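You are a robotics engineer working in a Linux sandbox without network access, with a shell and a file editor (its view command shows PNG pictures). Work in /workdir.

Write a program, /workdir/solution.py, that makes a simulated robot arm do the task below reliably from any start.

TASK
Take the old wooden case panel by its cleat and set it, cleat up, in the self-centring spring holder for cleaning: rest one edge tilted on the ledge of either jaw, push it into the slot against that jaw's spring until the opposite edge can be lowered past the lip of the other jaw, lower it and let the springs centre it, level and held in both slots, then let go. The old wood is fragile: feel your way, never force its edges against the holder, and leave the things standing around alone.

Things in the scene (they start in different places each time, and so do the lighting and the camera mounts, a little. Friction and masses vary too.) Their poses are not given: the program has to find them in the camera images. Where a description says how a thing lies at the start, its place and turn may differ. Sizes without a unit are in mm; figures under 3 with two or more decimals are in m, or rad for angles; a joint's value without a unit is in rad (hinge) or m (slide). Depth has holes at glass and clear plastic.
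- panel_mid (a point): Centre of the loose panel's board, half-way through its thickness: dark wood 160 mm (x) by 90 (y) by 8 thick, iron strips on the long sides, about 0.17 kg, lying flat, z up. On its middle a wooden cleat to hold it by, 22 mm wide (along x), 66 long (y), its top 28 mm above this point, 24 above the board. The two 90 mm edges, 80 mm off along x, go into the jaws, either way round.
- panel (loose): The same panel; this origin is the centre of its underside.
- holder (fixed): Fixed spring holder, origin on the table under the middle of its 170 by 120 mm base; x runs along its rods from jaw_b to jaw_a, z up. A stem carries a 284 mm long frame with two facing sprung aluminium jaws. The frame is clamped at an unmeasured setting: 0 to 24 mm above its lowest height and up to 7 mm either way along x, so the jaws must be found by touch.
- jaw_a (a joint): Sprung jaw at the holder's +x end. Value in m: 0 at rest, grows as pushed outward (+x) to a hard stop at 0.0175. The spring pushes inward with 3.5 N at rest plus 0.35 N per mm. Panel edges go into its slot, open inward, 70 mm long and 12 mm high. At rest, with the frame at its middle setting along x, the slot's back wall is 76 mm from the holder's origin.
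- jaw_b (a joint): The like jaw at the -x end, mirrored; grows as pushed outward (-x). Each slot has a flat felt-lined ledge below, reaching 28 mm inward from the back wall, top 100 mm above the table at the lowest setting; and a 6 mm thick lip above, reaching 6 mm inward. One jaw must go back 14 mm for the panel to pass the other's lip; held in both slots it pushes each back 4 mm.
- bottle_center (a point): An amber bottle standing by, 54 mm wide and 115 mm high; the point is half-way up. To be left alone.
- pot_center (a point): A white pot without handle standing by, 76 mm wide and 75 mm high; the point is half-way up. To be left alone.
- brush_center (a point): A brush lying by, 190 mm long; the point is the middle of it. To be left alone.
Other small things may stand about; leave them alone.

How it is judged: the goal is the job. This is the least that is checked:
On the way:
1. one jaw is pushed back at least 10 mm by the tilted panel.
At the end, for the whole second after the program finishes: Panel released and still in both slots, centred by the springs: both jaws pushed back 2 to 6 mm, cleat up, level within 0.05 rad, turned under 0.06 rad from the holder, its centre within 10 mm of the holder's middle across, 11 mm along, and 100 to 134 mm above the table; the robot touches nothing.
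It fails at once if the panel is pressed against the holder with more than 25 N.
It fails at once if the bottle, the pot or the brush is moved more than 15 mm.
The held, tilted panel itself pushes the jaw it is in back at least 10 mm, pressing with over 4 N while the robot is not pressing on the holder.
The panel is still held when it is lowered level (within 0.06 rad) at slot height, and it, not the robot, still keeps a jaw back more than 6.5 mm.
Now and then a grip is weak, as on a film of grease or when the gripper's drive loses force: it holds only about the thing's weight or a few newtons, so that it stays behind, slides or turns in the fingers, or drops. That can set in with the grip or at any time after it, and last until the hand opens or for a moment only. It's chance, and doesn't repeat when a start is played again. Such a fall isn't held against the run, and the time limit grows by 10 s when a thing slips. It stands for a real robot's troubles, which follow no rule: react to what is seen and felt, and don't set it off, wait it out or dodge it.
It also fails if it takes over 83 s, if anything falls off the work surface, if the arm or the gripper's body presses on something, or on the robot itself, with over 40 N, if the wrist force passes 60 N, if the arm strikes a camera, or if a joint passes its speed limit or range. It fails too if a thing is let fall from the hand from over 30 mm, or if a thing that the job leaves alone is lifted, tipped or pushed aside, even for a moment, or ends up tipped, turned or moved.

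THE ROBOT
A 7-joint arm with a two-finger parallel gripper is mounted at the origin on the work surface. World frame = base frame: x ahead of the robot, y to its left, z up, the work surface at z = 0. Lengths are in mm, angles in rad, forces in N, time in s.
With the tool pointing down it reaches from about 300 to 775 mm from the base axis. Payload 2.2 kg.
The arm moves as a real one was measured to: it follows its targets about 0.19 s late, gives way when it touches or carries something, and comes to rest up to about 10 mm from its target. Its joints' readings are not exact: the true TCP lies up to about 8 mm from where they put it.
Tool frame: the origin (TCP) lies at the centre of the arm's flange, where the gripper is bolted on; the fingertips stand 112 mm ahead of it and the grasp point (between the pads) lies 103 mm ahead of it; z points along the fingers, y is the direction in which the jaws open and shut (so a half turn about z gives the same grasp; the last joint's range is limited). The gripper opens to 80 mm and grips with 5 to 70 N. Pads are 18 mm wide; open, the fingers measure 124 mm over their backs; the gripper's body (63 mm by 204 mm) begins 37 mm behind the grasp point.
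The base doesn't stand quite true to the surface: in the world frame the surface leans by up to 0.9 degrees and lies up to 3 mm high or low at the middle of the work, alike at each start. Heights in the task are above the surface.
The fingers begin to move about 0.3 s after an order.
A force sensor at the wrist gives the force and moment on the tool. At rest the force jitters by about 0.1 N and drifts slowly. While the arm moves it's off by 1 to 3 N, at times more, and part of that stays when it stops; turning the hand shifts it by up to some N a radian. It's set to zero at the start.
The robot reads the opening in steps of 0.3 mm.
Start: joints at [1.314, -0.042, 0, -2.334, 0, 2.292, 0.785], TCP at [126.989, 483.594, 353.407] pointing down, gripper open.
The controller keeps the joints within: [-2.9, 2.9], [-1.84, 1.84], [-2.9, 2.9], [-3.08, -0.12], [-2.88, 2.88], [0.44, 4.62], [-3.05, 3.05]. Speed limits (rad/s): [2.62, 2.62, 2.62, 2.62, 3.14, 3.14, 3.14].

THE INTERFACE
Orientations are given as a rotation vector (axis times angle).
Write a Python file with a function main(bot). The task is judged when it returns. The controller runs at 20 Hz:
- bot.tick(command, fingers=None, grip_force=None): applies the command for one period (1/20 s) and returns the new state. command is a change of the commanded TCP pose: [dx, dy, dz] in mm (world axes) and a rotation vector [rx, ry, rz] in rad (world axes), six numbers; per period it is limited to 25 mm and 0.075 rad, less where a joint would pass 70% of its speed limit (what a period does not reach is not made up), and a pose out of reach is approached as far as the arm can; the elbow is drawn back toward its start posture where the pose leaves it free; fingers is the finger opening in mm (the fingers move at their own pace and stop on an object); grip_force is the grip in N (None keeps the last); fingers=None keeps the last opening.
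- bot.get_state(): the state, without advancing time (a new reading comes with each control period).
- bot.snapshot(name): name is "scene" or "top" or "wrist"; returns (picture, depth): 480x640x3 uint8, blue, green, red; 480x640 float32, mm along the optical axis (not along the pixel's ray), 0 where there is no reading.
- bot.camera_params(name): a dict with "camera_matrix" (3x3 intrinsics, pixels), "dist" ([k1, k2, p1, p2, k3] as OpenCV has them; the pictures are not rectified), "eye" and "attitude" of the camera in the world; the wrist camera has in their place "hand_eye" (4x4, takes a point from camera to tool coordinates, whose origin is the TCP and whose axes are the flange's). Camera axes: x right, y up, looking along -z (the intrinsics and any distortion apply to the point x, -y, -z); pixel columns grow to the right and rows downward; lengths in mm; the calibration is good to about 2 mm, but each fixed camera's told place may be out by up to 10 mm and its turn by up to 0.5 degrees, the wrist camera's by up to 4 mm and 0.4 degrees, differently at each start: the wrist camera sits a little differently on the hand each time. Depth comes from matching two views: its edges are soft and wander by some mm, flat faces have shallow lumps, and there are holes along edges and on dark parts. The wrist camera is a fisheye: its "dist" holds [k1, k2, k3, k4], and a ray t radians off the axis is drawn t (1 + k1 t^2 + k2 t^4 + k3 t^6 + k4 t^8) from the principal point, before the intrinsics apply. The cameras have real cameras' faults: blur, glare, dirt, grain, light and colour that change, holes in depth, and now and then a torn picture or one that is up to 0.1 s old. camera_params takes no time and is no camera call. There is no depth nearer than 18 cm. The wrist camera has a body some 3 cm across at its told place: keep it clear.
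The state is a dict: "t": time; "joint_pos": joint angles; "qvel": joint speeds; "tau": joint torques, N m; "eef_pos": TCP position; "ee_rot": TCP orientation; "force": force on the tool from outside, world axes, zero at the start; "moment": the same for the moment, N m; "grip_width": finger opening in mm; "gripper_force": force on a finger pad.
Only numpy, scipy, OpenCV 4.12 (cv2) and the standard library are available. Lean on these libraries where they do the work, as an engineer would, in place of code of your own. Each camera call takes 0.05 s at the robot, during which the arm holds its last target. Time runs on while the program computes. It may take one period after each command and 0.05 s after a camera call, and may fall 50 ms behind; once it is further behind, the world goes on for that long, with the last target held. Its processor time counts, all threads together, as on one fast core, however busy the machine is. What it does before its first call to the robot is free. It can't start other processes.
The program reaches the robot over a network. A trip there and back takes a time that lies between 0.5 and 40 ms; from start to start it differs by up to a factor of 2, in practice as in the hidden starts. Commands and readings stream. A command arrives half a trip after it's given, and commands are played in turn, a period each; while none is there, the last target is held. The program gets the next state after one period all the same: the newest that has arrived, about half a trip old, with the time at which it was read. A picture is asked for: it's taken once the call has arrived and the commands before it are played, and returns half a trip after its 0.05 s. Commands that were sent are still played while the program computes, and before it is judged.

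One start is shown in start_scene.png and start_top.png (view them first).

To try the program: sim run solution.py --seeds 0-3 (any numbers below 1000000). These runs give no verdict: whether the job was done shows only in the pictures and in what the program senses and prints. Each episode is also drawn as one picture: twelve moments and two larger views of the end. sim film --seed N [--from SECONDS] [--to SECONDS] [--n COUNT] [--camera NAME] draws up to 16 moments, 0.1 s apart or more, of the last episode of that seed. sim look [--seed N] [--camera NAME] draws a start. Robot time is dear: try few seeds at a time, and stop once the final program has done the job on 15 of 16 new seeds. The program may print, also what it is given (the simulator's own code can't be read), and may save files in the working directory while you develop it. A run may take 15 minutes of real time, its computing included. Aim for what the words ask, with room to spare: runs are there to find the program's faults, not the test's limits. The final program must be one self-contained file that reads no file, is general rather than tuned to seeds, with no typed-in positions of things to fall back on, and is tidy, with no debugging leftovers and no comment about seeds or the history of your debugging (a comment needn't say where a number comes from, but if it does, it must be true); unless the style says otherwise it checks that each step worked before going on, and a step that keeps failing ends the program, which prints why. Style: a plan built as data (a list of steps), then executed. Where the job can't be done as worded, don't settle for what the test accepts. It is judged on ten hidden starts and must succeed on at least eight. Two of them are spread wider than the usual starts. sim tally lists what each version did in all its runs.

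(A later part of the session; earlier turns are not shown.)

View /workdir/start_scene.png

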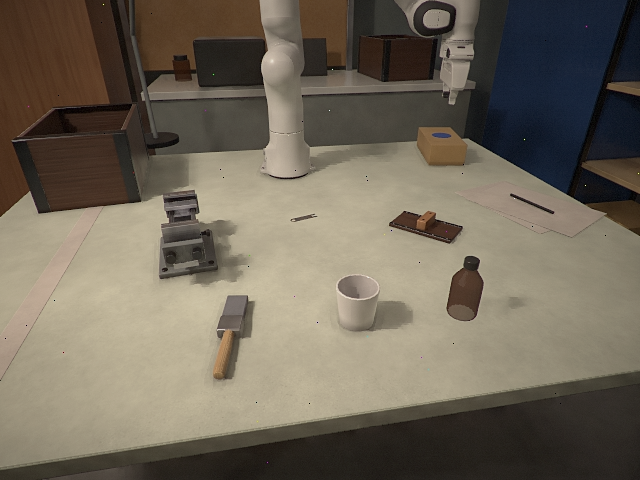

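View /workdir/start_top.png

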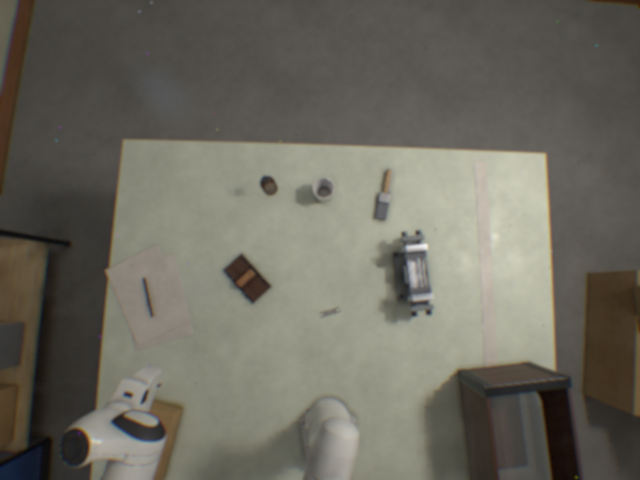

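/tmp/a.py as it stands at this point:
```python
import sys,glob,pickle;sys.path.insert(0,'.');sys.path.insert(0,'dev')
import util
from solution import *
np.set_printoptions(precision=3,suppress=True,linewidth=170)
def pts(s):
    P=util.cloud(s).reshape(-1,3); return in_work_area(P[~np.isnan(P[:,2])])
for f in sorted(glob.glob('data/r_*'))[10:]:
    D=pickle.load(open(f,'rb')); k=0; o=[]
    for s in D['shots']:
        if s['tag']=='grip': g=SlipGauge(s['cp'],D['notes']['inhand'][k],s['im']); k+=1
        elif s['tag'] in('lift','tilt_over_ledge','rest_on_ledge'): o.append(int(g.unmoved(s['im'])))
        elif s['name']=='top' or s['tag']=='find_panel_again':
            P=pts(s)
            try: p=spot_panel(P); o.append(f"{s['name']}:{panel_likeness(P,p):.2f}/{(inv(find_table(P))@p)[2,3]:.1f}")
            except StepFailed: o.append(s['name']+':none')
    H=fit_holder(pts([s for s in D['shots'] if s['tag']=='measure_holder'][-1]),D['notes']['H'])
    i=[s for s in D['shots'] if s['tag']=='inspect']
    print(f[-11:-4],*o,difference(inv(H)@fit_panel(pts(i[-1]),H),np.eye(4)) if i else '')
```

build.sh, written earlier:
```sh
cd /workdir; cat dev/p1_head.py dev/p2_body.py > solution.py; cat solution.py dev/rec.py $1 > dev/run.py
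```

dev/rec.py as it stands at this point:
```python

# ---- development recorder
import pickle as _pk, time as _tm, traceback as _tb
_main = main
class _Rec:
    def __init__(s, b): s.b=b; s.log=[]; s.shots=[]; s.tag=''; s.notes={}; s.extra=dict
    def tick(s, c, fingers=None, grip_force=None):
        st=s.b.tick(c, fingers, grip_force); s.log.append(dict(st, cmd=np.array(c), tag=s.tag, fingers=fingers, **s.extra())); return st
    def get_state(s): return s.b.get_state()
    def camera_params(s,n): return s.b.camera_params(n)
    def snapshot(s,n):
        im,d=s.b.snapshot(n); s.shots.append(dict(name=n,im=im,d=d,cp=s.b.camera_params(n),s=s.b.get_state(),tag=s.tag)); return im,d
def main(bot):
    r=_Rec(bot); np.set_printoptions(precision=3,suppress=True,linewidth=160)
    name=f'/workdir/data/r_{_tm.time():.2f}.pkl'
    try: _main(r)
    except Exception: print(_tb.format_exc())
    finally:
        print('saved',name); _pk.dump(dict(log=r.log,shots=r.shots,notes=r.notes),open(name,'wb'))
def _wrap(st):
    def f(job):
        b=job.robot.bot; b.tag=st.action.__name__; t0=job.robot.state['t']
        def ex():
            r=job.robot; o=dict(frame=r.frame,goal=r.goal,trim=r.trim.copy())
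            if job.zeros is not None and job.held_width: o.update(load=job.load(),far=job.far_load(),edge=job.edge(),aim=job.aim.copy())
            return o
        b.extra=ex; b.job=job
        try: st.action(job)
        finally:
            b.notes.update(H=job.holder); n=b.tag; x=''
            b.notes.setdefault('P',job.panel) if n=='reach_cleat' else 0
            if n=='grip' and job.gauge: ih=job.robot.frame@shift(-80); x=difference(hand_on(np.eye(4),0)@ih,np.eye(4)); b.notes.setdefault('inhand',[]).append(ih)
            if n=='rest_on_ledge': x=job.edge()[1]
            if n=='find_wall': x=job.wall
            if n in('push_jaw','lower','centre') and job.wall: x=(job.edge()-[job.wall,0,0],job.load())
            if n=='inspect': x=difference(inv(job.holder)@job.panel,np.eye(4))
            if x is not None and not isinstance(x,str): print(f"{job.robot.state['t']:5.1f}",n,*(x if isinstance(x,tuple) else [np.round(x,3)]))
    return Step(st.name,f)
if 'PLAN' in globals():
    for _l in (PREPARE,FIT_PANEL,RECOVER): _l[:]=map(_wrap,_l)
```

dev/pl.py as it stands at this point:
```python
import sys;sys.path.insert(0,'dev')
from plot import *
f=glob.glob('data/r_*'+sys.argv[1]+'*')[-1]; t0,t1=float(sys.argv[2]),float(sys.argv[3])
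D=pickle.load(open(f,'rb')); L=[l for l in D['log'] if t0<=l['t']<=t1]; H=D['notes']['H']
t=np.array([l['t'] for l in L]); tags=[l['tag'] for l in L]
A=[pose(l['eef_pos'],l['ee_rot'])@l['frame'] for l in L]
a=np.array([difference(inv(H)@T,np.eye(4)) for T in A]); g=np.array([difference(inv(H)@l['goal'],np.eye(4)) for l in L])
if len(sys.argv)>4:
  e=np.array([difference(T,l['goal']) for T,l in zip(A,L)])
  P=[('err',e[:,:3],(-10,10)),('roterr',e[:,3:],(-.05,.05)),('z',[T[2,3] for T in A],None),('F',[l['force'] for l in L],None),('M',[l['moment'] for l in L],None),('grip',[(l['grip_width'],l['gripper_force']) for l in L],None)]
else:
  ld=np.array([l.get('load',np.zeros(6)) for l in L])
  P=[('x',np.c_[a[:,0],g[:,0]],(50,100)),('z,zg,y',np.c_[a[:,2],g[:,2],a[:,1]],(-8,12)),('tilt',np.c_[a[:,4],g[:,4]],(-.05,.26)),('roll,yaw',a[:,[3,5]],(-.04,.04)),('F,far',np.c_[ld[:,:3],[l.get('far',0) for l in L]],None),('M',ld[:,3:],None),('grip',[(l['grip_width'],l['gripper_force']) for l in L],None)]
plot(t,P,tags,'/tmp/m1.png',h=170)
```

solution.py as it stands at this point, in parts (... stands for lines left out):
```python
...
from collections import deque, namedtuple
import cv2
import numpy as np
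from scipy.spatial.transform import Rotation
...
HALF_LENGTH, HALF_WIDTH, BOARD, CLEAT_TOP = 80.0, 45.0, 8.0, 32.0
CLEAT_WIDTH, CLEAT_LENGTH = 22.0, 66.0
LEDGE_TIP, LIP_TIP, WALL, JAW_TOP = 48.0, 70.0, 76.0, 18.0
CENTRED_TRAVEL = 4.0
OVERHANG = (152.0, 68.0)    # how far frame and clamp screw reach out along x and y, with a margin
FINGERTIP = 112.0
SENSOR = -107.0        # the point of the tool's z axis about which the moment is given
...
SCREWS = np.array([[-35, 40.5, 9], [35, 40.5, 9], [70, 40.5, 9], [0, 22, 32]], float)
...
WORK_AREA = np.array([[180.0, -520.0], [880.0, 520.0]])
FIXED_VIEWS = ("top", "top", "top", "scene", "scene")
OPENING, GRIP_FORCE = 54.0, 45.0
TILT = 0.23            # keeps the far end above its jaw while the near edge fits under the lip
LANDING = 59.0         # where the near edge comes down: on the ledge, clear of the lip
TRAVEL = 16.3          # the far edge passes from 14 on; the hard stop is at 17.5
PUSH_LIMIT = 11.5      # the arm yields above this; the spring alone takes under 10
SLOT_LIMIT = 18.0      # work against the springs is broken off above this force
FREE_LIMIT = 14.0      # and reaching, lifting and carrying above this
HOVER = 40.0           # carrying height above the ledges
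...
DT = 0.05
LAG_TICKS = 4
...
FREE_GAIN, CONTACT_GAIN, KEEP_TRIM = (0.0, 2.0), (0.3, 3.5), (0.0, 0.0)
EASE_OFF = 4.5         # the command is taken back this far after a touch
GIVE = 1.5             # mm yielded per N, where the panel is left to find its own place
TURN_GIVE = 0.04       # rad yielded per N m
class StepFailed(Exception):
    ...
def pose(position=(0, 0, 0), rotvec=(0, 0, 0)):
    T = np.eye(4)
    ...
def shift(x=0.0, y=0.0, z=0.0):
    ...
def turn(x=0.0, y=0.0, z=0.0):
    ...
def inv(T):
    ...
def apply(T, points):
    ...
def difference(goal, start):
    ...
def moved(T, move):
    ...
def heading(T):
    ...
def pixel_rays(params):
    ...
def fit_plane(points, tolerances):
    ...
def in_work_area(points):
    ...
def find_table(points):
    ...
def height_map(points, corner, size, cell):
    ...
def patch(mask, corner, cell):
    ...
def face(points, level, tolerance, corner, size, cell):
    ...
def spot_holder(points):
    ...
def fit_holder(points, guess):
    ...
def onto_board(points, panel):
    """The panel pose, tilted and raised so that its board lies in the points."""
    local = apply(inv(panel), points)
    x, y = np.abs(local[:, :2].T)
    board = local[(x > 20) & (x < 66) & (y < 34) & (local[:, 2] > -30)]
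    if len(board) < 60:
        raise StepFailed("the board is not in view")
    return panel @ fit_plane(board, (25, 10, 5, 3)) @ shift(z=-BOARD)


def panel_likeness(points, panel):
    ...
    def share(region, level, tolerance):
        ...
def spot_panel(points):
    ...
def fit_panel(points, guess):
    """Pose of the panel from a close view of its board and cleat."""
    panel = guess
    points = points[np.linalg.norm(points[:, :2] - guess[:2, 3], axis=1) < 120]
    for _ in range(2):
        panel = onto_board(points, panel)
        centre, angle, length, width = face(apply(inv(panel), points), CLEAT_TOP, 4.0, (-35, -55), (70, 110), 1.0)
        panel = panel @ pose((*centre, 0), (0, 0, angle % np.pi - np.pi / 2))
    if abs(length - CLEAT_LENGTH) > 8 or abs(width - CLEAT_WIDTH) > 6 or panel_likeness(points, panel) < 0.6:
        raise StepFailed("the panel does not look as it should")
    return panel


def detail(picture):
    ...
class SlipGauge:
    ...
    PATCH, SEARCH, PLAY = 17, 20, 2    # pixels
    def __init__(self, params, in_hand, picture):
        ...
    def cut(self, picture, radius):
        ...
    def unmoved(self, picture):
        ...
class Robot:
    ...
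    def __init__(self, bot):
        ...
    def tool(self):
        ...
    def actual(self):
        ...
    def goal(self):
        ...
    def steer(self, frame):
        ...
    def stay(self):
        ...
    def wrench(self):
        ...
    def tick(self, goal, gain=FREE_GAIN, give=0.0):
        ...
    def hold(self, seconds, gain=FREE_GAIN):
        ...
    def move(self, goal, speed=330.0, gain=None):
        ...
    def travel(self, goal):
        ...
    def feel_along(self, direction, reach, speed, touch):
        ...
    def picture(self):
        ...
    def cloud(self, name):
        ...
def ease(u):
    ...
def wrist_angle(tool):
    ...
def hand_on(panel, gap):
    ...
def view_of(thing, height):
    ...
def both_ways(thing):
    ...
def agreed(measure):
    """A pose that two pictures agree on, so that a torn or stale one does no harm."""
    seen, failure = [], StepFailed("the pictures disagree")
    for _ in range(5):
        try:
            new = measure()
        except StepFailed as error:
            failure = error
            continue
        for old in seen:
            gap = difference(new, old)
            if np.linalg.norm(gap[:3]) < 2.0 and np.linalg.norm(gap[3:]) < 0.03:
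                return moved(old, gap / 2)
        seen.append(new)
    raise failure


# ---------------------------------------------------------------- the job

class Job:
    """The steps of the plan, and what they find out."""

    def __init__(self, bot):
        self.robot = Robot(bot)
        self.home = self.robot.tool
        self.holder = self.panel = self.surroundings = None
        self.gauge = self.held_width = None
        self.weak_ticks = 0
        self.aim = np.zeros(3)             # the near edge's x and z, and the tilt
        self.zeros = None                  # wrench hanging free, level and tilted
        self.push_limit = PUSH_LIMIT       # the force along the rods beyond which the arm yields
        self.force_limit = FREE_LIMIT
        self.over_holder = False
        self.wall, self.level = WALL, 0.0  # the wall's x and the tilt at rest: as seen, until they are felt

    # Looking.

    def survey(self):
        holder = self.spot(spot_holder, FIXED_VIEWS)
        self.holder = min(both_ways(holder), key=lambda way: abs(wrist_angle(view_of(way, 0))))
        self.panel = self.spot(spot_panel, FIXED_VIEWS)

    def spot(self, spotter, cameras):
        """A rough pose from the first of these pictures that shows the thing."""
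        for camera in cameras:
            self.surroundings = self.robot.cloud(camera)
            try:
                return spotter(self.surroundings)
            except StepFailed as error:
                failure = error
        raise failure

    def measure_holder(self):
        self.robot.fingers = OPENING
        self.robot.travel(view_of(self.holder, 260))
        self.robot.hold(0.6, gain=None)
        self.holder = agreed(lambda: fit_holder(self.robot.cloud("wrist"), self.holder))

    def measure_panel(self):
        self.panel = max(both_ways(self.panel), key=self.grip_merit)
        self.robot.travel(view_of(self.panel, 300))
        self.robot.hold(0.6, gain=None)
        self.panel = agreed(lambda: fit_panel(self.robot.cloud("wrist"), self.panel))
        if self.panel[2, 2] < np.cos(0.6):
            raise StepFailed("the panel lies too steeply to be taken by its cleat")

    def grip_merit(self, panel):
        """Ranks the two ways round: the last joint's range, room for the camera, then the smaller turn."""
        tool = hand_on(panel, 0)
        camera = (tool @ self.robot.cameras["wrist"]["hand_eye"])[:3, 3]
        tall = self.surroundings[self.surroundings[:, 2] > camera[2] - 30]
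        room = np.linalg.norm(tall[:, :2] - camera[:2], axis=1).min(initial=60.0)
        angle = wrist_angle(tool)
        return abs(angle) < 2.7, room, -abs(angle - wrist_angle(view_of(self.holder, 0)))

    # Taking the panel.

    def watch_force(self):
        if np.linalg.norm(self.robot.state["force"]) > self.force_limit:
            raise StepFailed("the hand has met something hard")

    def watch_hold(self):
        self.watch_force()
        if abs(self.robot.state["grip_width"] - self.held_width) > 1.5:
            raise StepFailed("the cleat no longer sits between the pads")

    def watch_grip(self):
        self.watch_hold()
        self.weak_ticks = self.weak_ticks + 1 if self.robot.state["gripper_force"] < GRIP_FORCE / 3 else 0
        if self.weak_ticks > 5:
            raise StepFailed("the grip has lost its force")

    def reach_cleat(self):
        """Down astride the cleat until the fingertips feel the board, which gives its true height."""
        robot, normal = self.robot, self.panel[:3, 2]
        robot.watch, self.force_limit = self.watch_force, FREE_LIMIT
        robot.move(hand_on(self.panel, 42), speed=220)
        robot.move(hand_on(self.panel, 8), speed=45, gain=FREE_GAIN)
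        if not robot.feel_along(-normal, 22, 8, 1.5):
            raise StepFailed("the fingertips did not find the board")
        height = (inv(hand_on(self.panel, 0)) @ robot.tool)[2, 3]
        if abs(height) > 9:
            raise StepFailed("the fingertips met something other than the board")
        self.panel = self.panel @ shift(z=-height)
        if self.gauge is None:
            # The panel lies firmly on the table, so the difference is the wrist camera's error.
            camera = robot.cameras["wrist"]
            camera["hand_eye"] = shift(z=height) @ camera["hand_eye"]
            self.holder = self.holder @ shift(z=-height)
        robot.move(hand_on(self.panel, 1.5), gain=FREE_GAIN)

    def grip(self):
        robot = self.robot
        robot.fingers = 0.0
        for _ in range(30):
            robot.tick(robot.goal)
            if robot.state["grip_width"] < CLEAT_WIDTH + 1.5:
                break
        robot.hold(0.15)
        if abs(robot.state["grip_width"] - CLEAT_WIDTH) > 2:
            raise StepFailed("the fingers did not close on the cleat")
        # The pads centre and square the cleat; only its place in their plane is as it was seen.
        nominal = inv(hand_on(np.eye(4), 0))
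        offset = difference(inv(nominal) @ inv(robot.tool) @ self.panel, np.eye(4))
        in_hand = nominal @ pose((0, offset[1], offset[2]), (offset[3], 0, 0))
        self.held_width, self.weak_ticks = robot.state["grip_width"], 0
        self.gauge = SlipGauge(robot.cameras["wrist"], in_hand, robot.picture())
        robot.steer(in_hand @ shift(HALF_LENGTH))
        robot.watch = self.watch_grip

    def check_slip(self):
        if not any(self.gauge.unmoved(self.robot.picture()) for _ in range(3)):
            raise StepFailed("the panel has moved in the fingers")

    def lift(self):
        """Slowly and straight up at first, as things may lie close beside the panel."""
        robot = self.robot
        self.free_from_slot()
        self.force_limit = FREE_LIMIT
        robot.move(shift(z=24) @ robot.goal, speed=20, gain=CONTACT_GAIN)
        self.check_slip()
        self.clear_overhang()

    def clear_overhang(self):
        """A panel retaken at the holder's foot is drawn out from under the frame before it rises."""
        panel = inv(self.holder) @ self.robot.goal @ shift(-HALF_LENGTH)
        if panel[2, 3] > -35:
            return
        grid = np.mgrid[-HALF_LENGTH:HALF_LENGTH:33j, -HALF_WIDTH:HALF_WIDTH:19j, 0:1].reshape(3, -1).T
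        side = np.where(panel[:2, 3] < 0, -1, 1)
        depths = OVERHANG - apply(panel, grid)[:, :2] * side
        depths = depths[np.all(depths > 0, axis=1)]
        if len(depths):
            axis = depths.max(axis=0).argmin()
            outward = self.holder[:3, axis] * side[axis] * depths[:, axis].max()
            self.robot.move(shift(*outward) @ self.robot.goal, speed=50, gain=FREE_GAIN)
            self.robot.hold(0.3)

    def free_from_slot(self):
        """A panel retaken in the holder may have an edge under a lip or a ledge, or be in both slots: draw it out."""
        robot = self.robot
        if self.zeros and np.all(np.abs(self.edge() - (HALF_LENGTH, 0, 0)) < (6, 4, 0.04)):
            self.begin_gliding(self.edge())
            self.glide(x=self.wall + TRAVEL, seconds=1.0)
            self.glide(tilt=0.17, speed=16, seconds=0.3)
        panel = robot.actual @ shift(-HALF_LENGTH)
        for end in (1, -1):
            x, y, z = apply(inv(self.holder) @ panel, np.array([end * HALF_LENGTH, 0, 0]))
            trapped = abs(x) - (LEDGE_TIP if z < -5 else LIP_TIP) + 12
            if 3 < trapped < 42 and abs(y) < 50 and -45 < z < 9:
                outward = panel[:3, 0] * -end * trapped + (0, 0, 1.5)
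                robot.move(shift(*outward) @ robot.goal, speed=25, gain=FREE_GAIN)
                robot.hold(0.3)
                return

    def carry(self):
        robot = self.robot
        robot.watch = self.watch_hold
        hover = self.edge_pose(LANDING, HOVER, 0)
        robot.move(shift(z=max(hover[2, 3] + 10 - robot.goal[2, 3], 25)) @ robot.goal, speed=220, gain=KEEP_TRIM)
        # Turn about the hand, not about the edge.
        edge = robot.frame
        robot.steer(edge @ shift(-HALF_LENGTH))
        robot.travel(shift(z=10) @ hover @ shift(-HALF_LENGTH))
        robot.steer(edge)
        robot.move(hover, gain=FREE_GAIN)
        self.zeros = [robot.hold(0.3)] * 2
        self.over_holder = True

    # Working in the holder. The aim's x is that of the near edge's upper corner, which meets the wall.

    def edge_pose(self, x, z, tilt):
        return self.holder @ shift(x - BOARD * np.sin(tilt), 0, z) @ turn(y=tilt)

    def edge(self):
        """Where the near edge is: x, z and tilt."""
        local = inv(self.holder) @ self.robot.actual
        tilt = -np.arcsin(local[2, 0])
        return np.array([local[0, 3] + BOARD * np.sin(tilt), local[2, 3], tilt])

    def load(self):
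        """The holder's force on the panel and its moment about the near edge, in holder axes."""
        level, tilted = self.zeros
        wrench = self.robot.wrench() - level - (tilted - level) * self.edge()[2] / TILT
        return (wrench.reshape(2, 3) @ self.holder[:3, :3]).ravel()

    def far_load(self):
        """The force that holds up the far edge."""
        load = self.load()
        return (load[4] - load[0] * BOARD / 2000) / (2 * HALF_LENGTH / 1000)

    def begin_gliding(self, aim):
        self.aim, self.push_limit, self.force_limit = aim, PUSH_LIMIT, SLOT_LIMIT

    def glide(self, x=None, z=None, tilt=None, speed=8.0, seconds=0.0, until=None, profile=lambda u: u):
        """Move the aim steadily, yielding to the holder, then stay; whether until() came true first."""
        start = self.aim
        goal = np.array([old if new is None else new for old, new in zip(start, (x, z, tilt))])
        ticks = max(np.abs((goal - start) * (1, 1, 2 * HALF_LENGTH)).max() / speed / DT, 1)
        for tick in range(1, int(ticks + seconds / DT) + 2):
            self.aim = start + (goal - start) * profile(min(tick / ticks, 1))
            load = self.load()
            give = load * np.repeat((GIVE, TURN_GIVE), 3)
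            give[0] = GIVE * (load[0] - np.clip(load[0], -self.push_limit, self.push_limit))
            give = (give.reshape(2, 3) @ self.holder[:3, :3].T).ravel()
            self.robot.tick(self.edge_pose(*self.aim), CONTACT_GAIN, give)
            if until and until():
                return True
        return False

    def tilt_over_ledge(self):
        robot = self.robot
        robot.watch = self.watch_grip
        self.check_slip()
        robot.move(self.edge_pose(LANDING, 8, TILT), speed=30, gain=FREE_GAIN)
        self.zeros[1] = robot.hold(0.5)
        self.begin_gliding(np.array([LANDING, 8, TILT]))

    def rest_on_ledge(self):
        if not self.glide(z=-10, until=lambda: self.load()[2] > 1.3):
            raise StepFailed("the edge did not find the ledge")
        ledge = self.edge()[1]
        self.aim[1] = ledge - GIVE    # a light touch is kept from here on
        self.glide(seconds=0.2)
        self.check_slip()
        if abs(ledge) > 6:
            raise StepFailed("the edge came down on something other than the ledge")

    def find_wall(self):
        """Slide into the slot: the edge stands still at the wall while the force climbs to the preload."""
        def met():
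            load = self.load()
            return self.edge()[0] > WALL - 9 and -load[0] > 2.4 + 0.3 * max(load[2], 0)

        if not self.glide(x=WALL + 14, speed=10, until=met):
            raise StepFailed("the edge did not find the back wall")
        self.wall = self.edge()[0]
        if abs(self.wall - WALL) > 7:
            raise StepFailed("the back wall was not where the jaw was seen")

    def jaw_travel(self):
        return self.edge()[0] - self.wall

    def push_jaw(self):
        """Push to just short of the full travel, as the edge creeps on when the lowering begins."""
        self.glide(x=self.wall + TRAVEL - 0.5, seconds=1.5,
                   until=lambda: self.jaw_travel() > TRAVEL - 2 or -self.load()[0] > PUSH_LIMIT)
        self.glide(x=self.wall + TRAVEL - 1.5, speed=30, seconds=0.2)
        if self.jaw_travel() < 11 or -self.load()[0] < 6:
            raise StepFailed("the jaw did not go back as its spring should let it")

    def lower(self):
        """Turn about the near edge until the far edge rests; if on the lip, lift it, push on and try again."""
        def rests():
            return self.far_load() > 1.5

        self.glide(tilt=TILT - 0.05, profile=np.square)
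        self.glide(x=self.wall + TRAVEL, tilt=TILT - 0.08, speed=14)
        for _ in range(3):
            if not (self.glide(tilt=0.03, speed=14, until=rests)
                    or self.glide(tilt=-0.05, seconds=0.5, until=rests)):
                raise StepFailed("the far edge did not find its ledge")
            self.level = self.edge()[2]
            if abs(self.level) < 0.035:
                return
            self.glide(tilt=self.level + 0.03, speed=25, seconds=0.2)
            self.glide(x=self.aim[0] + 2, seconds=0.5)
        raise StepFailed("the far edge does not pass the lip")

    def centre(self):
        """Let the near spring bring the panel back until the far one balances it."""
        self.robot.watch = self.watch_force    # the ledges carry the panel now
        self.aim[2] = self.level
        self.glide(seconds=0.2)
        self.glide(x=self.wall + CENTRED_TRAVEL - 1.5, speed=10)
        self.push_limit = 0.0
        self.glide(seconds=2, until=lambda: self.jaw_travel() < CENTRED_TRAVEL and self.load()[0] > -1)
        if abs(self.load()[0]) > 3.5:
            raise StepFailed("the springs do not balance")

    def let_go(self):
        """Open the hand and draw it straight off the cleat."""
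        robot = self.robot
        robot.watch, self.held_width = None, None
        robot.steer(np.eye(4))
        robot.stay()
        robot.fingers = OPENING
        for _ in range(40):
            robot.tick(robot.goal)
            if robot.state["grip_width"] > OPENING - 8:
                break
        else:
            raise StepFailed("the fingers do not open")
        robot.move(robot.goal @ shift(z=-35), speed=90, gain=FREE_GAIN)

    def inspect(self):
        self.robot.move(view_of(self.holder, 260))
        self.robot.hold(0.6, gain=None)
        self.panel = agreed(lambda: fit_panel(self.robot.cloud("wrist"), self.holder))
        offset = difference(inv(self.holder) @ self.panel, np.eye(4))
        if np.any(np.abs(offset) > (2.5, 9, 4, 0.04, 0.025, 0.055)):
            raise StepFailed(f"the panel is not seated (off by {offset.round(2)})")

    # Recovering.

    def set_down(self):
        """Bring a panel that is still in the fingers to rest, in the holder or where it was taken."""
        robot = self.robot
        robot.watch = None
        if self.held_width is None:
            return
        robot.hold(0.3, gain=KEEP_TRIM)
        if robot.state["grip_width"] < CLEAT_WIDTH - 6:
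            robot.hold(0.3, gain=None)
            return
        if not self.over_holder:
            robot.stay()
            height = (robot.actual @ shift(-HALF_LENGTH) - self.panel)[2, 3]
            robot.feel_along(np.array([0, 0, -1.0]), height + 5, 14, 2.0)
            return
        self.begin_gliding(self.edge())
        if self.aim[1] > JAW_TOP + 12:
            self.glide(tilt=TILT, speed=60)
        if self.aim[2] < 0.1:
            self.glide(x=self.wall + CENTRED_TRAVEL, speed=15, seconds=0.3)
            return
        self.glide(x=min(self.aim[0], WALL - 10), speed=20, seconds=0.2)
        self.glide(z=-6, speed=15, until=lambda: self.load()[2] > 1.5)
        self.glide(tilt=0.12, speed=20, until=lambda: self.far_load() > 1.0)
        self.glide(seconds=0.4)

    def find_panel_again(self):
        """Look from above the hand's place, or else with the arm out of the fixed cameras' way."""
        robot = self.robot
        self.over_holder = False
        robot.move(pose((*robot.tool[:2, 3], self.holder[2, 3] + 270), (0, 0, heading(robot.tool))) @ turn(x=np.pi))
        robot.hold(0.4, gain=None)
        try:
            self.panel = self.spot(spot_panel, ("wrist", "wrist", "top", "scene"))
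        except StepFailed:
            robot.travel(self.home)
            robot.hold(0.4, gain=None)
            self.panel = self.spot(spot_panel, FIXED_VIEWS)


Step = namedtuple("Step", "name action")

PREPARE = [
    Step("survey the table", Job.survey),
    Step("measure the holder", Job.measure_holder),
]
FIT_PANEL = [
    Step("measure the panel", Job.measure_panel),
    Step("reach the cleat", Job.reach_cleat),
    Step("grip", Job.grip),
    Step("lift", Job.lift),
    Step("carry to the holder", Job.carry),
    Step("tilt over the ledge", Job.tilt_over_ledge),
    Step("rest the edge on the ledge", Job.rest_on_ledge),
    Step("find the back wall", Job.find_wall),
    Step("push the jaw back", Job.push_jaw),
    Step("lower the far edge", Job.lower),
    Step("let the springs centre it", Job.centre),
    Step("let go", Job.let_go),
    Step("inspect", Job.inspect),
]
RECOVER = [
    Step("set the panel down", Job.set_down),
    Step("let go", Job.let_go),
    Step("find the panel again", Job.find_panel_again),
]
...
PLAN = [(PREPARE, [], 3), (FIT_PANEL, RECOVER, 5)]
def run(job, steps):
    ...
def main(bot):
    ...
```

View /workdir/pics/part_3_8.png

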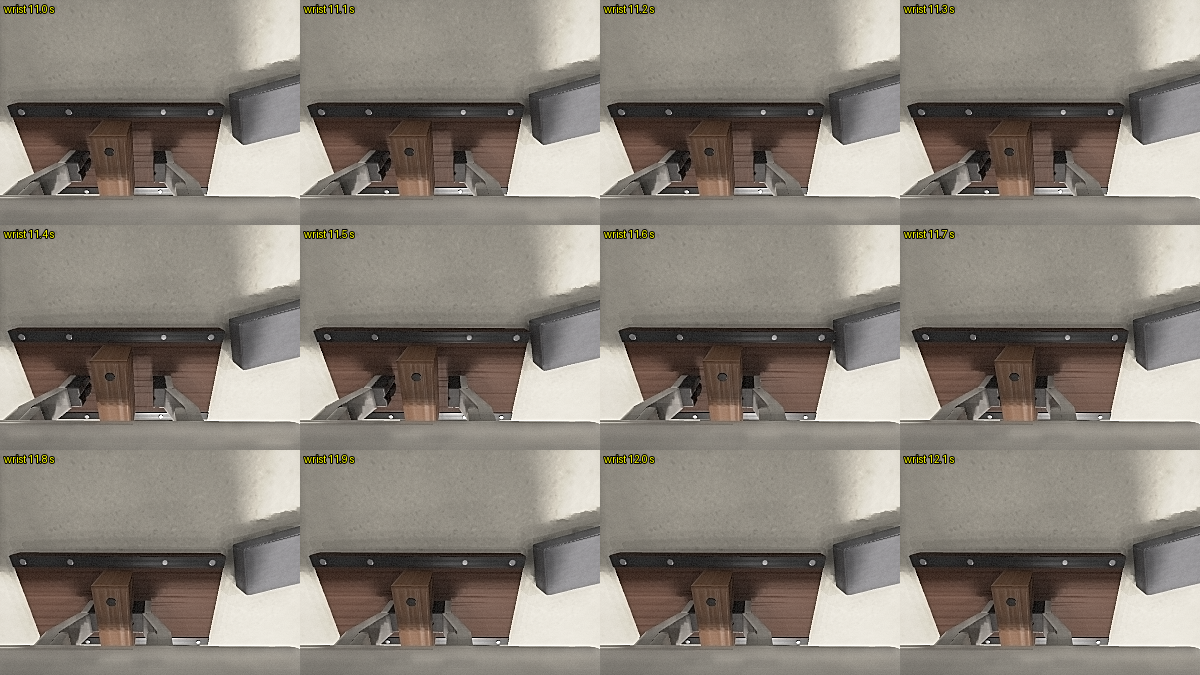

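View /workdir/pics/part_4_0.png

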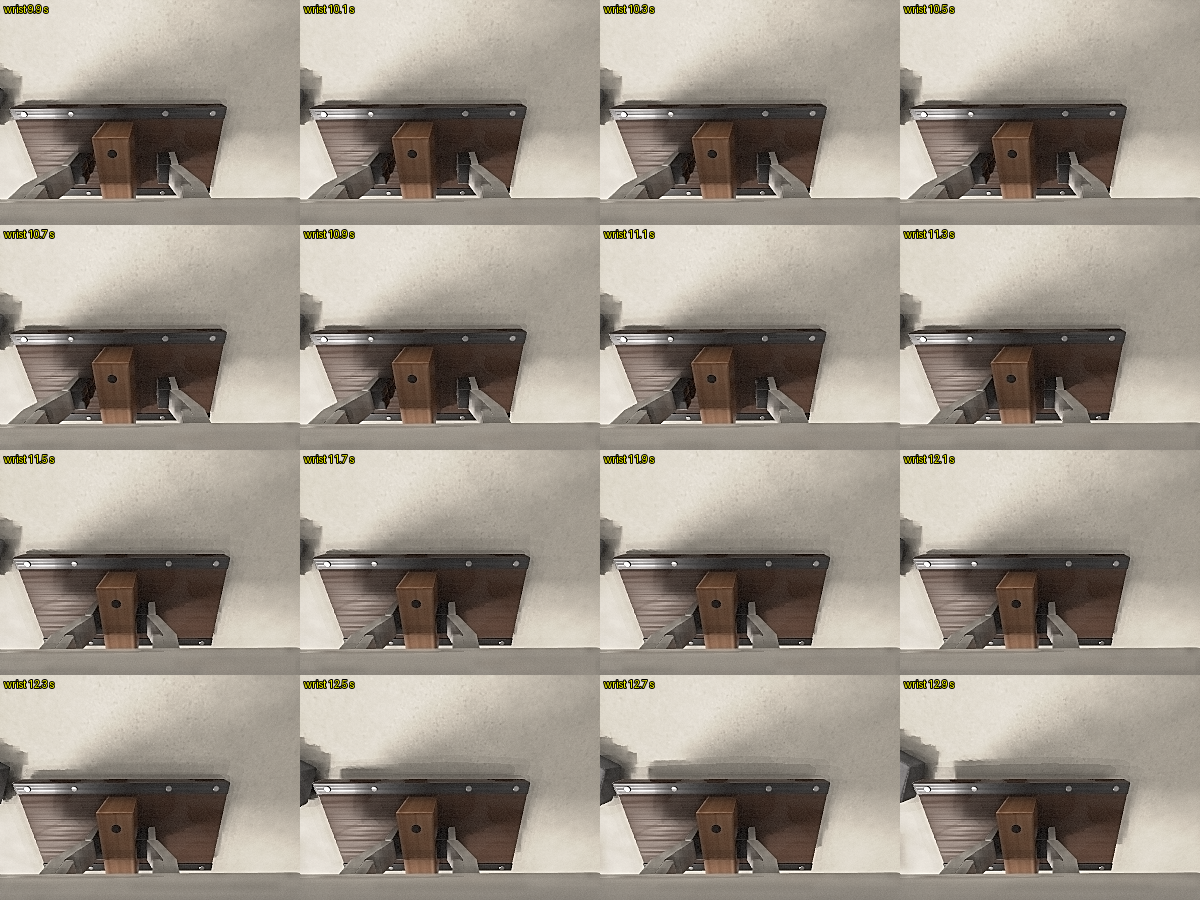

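```bash
cd /workdir; python3 - <<'E'
def sub(s,a,b):
    assert s.count(a)==1,(s.count(a),a); return s.replace(a,b)
s=open('dev/p1_head.py').read()
s+='''
def way_from_neighbours(points, panel):
    """Unit vector in the panel's plane and frame, away from what lies close beside it; zero if nothing does."""
    local = apply(inv(panel), points)
    local = local[(local[:, 2] > BOARD + 3) & (local[:, 2] < 60), :2]
    outline = np.array([HALF_LENGTH, HALF_WIDTH])
    gaps = np.clip(local, -outline, outline) - local
    distances = np.linalg.norm(gaps, axis=1)
    close = (distances > 2) & (distances < 16)
    if close.sum() < 20:
        return np.zeros(3)
    away = np.mean(gaps[close] / distances[close, None], axis=0)
    return np.r_[away / max(np.linalg.norm(away), 0.5), 0]

'''
s=s.replace('return panel\n\n\n\ndef way','return panel\n\n\ndef way')
open('dev/p1_head.py','w').write(s)
s=open('dev/p2_body.py').read()
s=sub(s,'''cleat")

    def grip_merit''','''cleat")
        self.away = np.zeros(3)
        if self.panel[2, 3] < self.holder[2, 3] - 60:
            self.away = way_from_neighbours(self.robot.cloud("wrist"), self.panel)

    def grip_merit''')
s=sub(s,"        self.weak_ticks = 0\n        self.aim","        self.weak_ticks = 0\n        self.away = np.zeros(3)            # from the panel's close neighbours, in its frame\n        self.aim")
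s=sub(s,'''        robot.move(hand_on(self.panel, 42), speed=220)
        robot.move(hand_on(self.panel, 8), speed=45, gain=FREE_GAIN)
        if not robot.feel_along(-normal, 22, 8, 1.5):''','''        # Stand a little off centre, so that the closing pads draw the panel away from a neighbour.
        self.panel = self.panel @ shift(x=3 * self.away[0])
        robot.move(hand_on(self.panel, 42), speed=220)
        robot.move(hand_on(self.panel, 12), speed=40, gain=FREE_GAIN)
        if not robot.feel_along(-normal, 26, 8, 1.5):''')
s=sub(s,'''        robot.move(hand_on(self.panel, 1.5), gain=FREE_GAIN)
''','''
    def clear_board(self):
        """A fingertip left on the board would drag the panel along as it closes."""
        robot = self.robot
        for _ in range(60):
            robot.tick(hand_on(self.panel, 3), CONTACT_GAIN)
            if (inv(hand_on(self.panel, 0)) @ robot.tool)[2, 3] < -1.5:
                return
        raise StepFailed("the fingertips do not come off the board")
''')
s=sub(s,'''    Step("grip", Job.grip),''','''    Step("ease off the board", Job.clear_board),
    Step("grip", Job.grip),''')
s=sub(s,"        robot.move(shift(z=24) @ robot.goal, speed=20","        robot.move(shift(*self.panel[:3, :3] @ self.away * 6 + (0, 0, 24)) @ robot.goal, speed=20")
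s=sub(s,"Slowly and straight up at first, as things may lie close beside the panel.","Slowly at first, and leaning away from anything that lies close beside the panel.")
open('dev/p2_body.py','w').write(s)
s=open('dev/rec.py').read()
s=s.replace("            if n=='find_wall'","            if n=='measure_panel': x=job.away\n            if n=='clear_board': x=difference(inv(hand_on(job.panel,0))@job.robot.tool,np.eye(4))\n            if n=='find_wall'")
open('dev/rec.py','w').write(s)
E
sh dev/build.sh; grep -n -B4 -A2 "^def way_from\|^def detail" solution.py; sim run dev/run.py --seeds 0,8,115,20; sim tally | tail -1
```

```text
264-        raise StepFailed("the panel does not look as it should")
265-    return panel
266-
267-
268:def way_from_neighbours(points, panel):
269-    """Unit vector in the panel's plane and frame, away from what lies close beside it; zero if nothing does."""
270-    local = apply(inv(panel), points)
--
278-    away = np.mean(gaps[close] / distances[close, None], axis=0)
279-    return np.r_[away / max(np.linalg.norm(away), 0.5), 0]
280-
281-
282:def detail(picture):
283-    """The picture's fine contrast, free of hot pixels and of broad shadows."""
284-    grey = np.log(cv2.medianBlur(cv2.cvtColor(picture, cv2.COLOR_BGR2GRAY), 3).astype(np.float32) + 15)
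seed 0: ran (36.98 s, 0.82 s of it while the program computed)
  peaks (forces smoothed over 0.04 s; joint_speed as a share of its limit): {'wrist_N': 11.69, 'joint_speed': 0.3}
  printed:
      6.3 measure_panel [ 0.901 -0.434  0.   ]
     10.7 clear_board [ 1.087  0.266 -1.625 -0.001  0.004 -0.   ]
     11.6 grip [ 0.    -1.982 -1.816 -0.004 -0.    -0.   ]
     21.4 rest_on_ledge -0.102
     23.6 find_wall 74.914
     25.6 push_jaw [15.028  0.288  0.23 ] [-8.694  0.144  1.557 -0.007 -0.007  0.   ]
     29.2 lower [16.359  0.627 -0.005] [-8.479  0.568  1.369  0.038  0.29   0.016]
     32.2 centre [ 3.99   0.551 -0.005] [ 0.476 -0.134  1.187 -0.072  0.273  0.19 ]
     35.5 inspect [ 0.555  0.962  0.41  -0.001 -0.003 -0.002]
    Done at 35.5 s: the panel sits centred in both slots.
    saved /workdir/data/r_1799220320.60.pkl
seed 8: ran (37.33 s, 0.77 s of it while the program computed)
  peaks (forces smoothed over 0.04 s; joint_speed as a share of its limit): {'wrist_N': 11.33, 'joint_speed': 0.33}
  printed:
      6.6 measure_panel [-0.987 -0.158  0.   ]
     11.3 clear_board [ 0.511  0.687 -1.889 -0.003  0.002  0.   ]
     12.1 grip [ 0.    -1.103 -3.087 -0.003  0.     0.   ]
     22.6 rest_on_ledge 0.214
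     25.0 find_wall 76.812
     26.9 push_jaw [14.89   0.424  0.235] [-8.692 -0.087  1.602 -0.082 -0.017 -0.01 ]
     30.5 lower [16.33   0.631 -0.005] [-9.588  0.597  2.637 -0.067  0.202 -0.056]
     32.7 centre [ 3.989  1.087 -0.008] [ 0.059  0.212  1.037 -0.007  0.083  0.053]
     36.0 inspect [ 0.398  1.036  0.545  0.001 -0.005  0.001]
    Done at 36.0 s: the panel sits centred in both slots.
    saved /workdir/data/r_1799220320.64.pkl
seed 115: ran (38.0 s, 0.89 s of it while the program computed)
  peaks (forces smoothed over 0.04 s; joint_speed as a share of its limit): {'wrist_N': 12.43, 'joint_speed': 0.32}
  printed:
      8.3 measure_panel [0. 0. 0.]
     12.7 clear_board [-0.109  1.318 -1.641 -0.006 -0.002 -0.001]
     13.5 grip [ 0.     0.27  -2.493  0.002  0.    -0.   ]
     23.2 rest_on_ledge 1.283
     25.6 find_wall 76.427
     27.6 push_jaw [14.651  1.54   0.231] [-8.741 -0.203  1.553  0.024 -0.045 -0.012]
     31.2 lower [16.479  1.691 -0.004] [-9.125  0.288  2.474 -0.052  0.276 -0.066]
     33.3 centre [3.805 1.598 0.   ] [ 0.5   -0.45   0.305  0.002  0.126 -0.063]
     36.6 inspect [-0.463  0.95   1.268  0.002  0.007 -0.012]
    Done at 36.6 s: the panel sits centred in both slots.
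    saved /workdir/data/r_1799220320.83.pkl
seed 20: ran (39.98 s, 0.71 s of it while the program computed)
  peaks (forces smoothed over 0.04 s; joint_speed as a share of its limit): {'wrist_N': 12.28, 'joint_speed': 0.31}
  printed:
      8.5 measure_panel [0. 0. 0.]
     13.8 clear_board [-0.838  1.106 -1.575 -0.005 -0.003 -0.   ]
     14.6 grip [ 0.     1.563 -2.364  0.004  0.    -0.   ]
     25.1 rest_on_ledge 0.745
     27.3 find_wall 76.083
     29.5 push_jaw [14.346  1.13   0.235] [-8.718 -0.56   1.194 -0.01  -0.076  0.054]
     33.1 lower [16.353  1.377 -0.006] [-9.019 -0.58   1.722 -0.048  0.233  0.049]
     35.2 centre [ 3.925  1.241 -0.006] [ 0.316 -0.221  0.6    0.037  0.138  0.   ]
     38.5 inspect [ 0.057  0.688  0.679 -0.004 -0.    -0.004]
    Done at 38.5 s: the panel sits centred in both slots.
    saved /workdir/data/r_1799220320.77.pkl
seed 0 drawn, picture: /workdir/pics/film_55_0.png
seed 8 drawn, picture: /workdir/pics/film_55_8.png
seed 20 drawn, picture: /workdir/pics/film_55_20.png
seed 115 drawn, picture: /workdir/pics/film_55_115.png
4 run
The program as it stands hasn't run.
```

```bash
cd /workdir; sim tally | tail -3
```

```text
version 12, solution.py: 16 runs, on seeds 100-115; peak wrist force 13 N, highest fall 0 mm, largest shift of a thing to be left alone 0 mm
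version 13, dev/run.py: 4 runs, on seeds 0,8,20,115; peak wrist force 12 N, highest fall 0 mm, largest shift of a thing to be left alone 0 mm
The program as it stands hasn't run.
```

```bash
cd /workdir; awk 'length>120{print FILENAME": "FNR}' solution.py; md5sum solution.py; sim run solution.py --seeds 200-207 | grep -v "drawn\|printed"; sim tally | tail -1
```

```text
b3ac1de33207d5132c754ce97ca5d8c1  solution.py
seed 200: ran (37.46 s, 0.72 s of it while the program computed)
  peaks (forces smoothed over 0.04 s; joint_speed as a share of its limit): {'wrist_N': 10.52, 'joint_speed': 0.22}
    Done at 36.1 s: the panel sits centred in both slots.
seed 201: ran (36.85 s, 0.72 s of it while the program computed)
  peaks (forces smoothed over 0.04 s; joint_speed as a share of its limit): {'wrist_N': 12.08, 'joint_speed': 0.29}
    Done at 35.5 s: the panel sits centred in both slots.
seed 202: ran (36.73 s, 0.5 s of it while the program computed)
  peaks (forces smoothed over 0.04 s; joint_speed as a share of its limit): {'wrist_N': 10.92, 'joint_speed': 0.32}
    Done at 35.4 s: the panel sits centred in both slots.
seed 203: ran (35.36 s, 0.78 s of it while the program computed)
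  peaks (forces smoothed over 0.04 s; joint_speed as a share of its limit): {'wrist_N': 12.07, 'joint_speed': 0.33}
    Done at 34.0 s: the panel sits centred in both slots.
seed 204: ran (36.79 s, 0.57 s of it while the program computed)
  peaks (forces smoothed over 0.04 s; joint_speed as a share of its limit): {'wrist_N': 11.43, 'joint_speed': 0.23}
    Done at 35.5 s: the panel sits centred in both slots.
seed 205: ran (36.8 s, 0.47 s of it while the program computed)
  peaks (forces smoothed over 0.04 s; joint_speed as a share of its limit): {'wrist_N': 11.54, 'joint_speed': 0.27}
    Done at 35.5 s: the panel sits centred in both slots.
seed 206: ran (37.39 s, 0.49 s of it while the program computed)
  peaks (forces smoothed over 0.04 s; joint_speed as a share of its limit): {'wrist_N': 10.85, 'joint_speed': 0.24}
    Done at 36.1 s: the panel sits centred in both slots.
seed 207: ran (35.08 s, 0.57 s of it while the program computed)
  peaks (forces smoothed over 0.04 s; joint_speed as a share of its limit): {'wrist_N': 11.32, 'joint_speed': 0.64}
    Done at 33.8 s: the panel sits centred in both slots.
8 run
version 14, solution.py as it stands: 8 runs, on seeds 200-207; peak wrist force 12 N, highest fall 0 mm, largest shift of a thing to be left alone 0 mm
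```

```bash
cd /workdir; sim run solution.py --seeds 208-215 | grep -v "drawn\|printed"; sim tally | tail -1; python3 - <<'E'
import cv2,glob,numpy as np
a=[]
for s in range(200,216):
    im=cv2.imread(sorted(glob.glob(f'pics/film_*_{s}.png'))[-1]); w=im[775:1000,100:460].copy()
    t=np.vstack([im[60:172,0:300][:, 30:290],im[510:623,900:1200][:,30:290]])
    w=np.hstack([w,t]); cv2.putText(w,str(s),(5,20),0,.7,(0,0,255),2); a.append(w)
a+=[a[0]*0]*2
cv2.imwrite('/tmp/m1.png',np.vstack([np.hstack(a[i:i+3]) for i in range(0,18,3)]))
E
```

View /tmp/m1.png

```text
seed 208: ran (37.36 s, 0.46 s of it while the program computed)
  peaks (forces smoothed over 0.04 s; joint_speed as a share of its limit): {'wrist_N': 11.26, 'joint_speed': 0.28}
    Done at 36.0 s: the panel sits centred in both slots.
seed 209: ran (39.83 s, 0.86 s of it while the program computed)
  peaks (forces smoothed over 0.04 s; joint_speed as a share of its limit): {'wrist_N': 11.99, 'joint_speed': 0.23}
    Done at 38.5 s: the panel sits centred in both slots.
seed 210: ran (40.18 s, 0.62 s of it while the program computed)
  peaks (forces smoothed over 0.04 s; joint_speed as a share of its limit): {'wrist_N': 11.63, 'joint_speed': 0.31}
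    Done at 38.9 s: the panel sits centred in both slots.
seed 211: ran (38.58 s, 0.76 s of it while the program computed)
  peaks (forces smoothed over 0.04 s; joint_speed as a share of its limit): {'wrist_N': 10.16, 'joint_speed': 0.29}
    Done at 37.2 s: the panel sits centred in both slots.
seed 212: ran (39.33 s, 0.71 s of it while the program computed)
  peaks (forces smoothed over 0.04 s; joint_speed as a share of its limit): {'wrist_N': 12.41, 'joint_speed': 0.32}
    Done at 37.9 s: the panel sits centred in both slots.
seed 213: ran (53.22 s, 0.82 s of it while the program computed)
  peaks (forces smoothed over 0.04 s; joint_speed as a share of its limit): {'wrist_N': 11.03, 'joint_speed': 0.28}
    15.7 s: 'lift' failed: the panel has moved in the fingers
    Done at 51.9 s: the panel sits centred in both slots.
seed 214: ran (56.96 s, 0.97 s of it while the program computed)
  peaks (forces smoothed over 0.04 s; joint_speed as a share of its limit): {'wrist_N': 11.42, 'joint_speed': 0.31}
    17.5 s: 'tilt over the ledge' failed: the panel has moved in the fingers
    Done at 55.6 s: the panel sits centred in both slots.
seed 215: ran (38.91 s, 0.53 s of it while the program computed)
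  peaks (forces smoothed over 0.04 s; joint_speed as a share of its limit): {'wrist_N': 11.93, 'joint_speed': 0.32}
    Done at 37.6 s: the panel sits centred in both slots.
8 run
version 14, solution.py as it stands: 16 runs, on seeds 200-215; peak wrist force 12 N, highest fall 0 mm, largest shift of a thing to be left alone 0 mm
```

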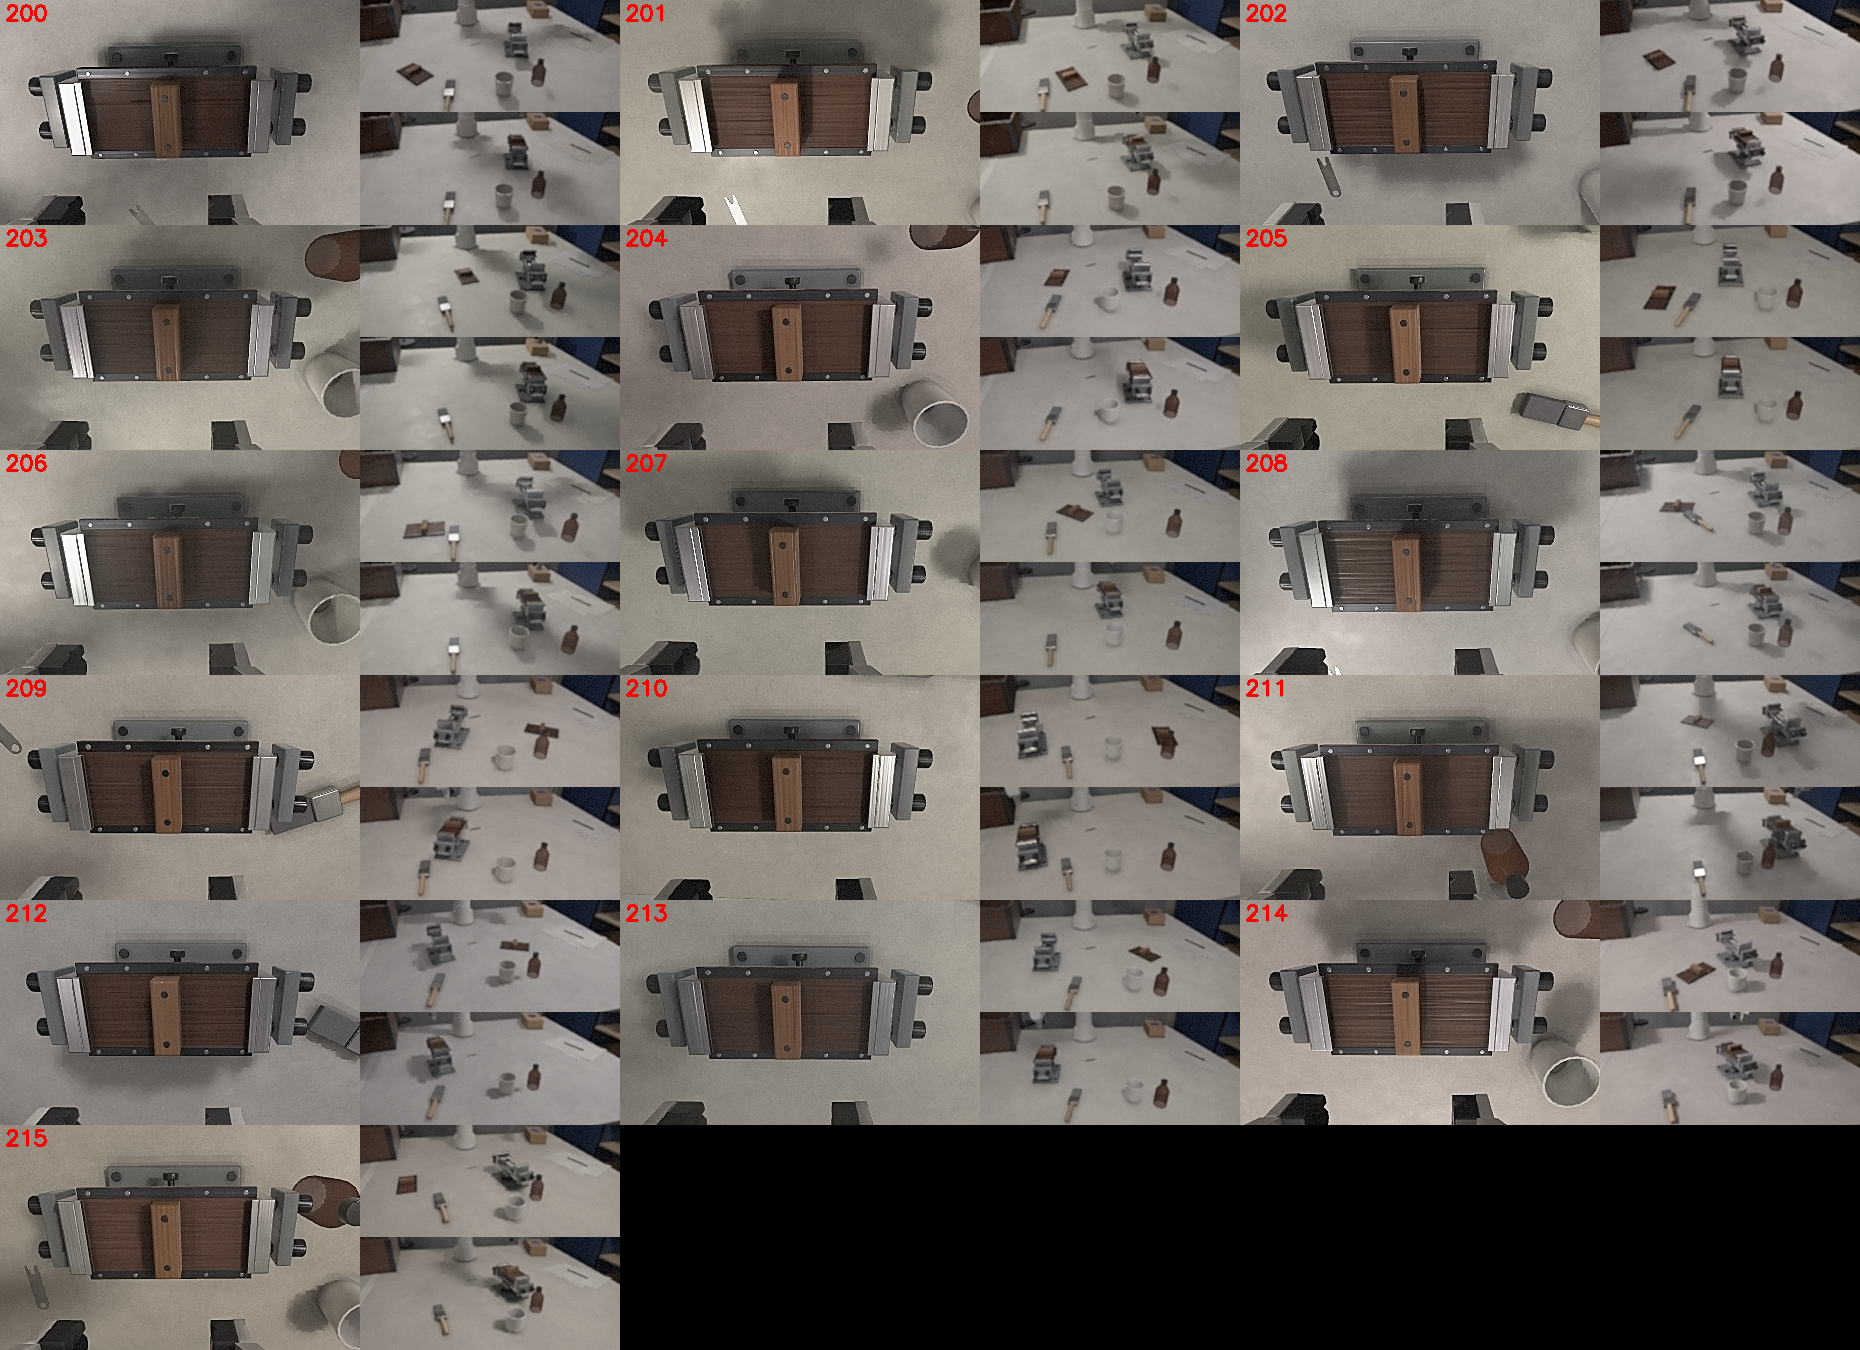

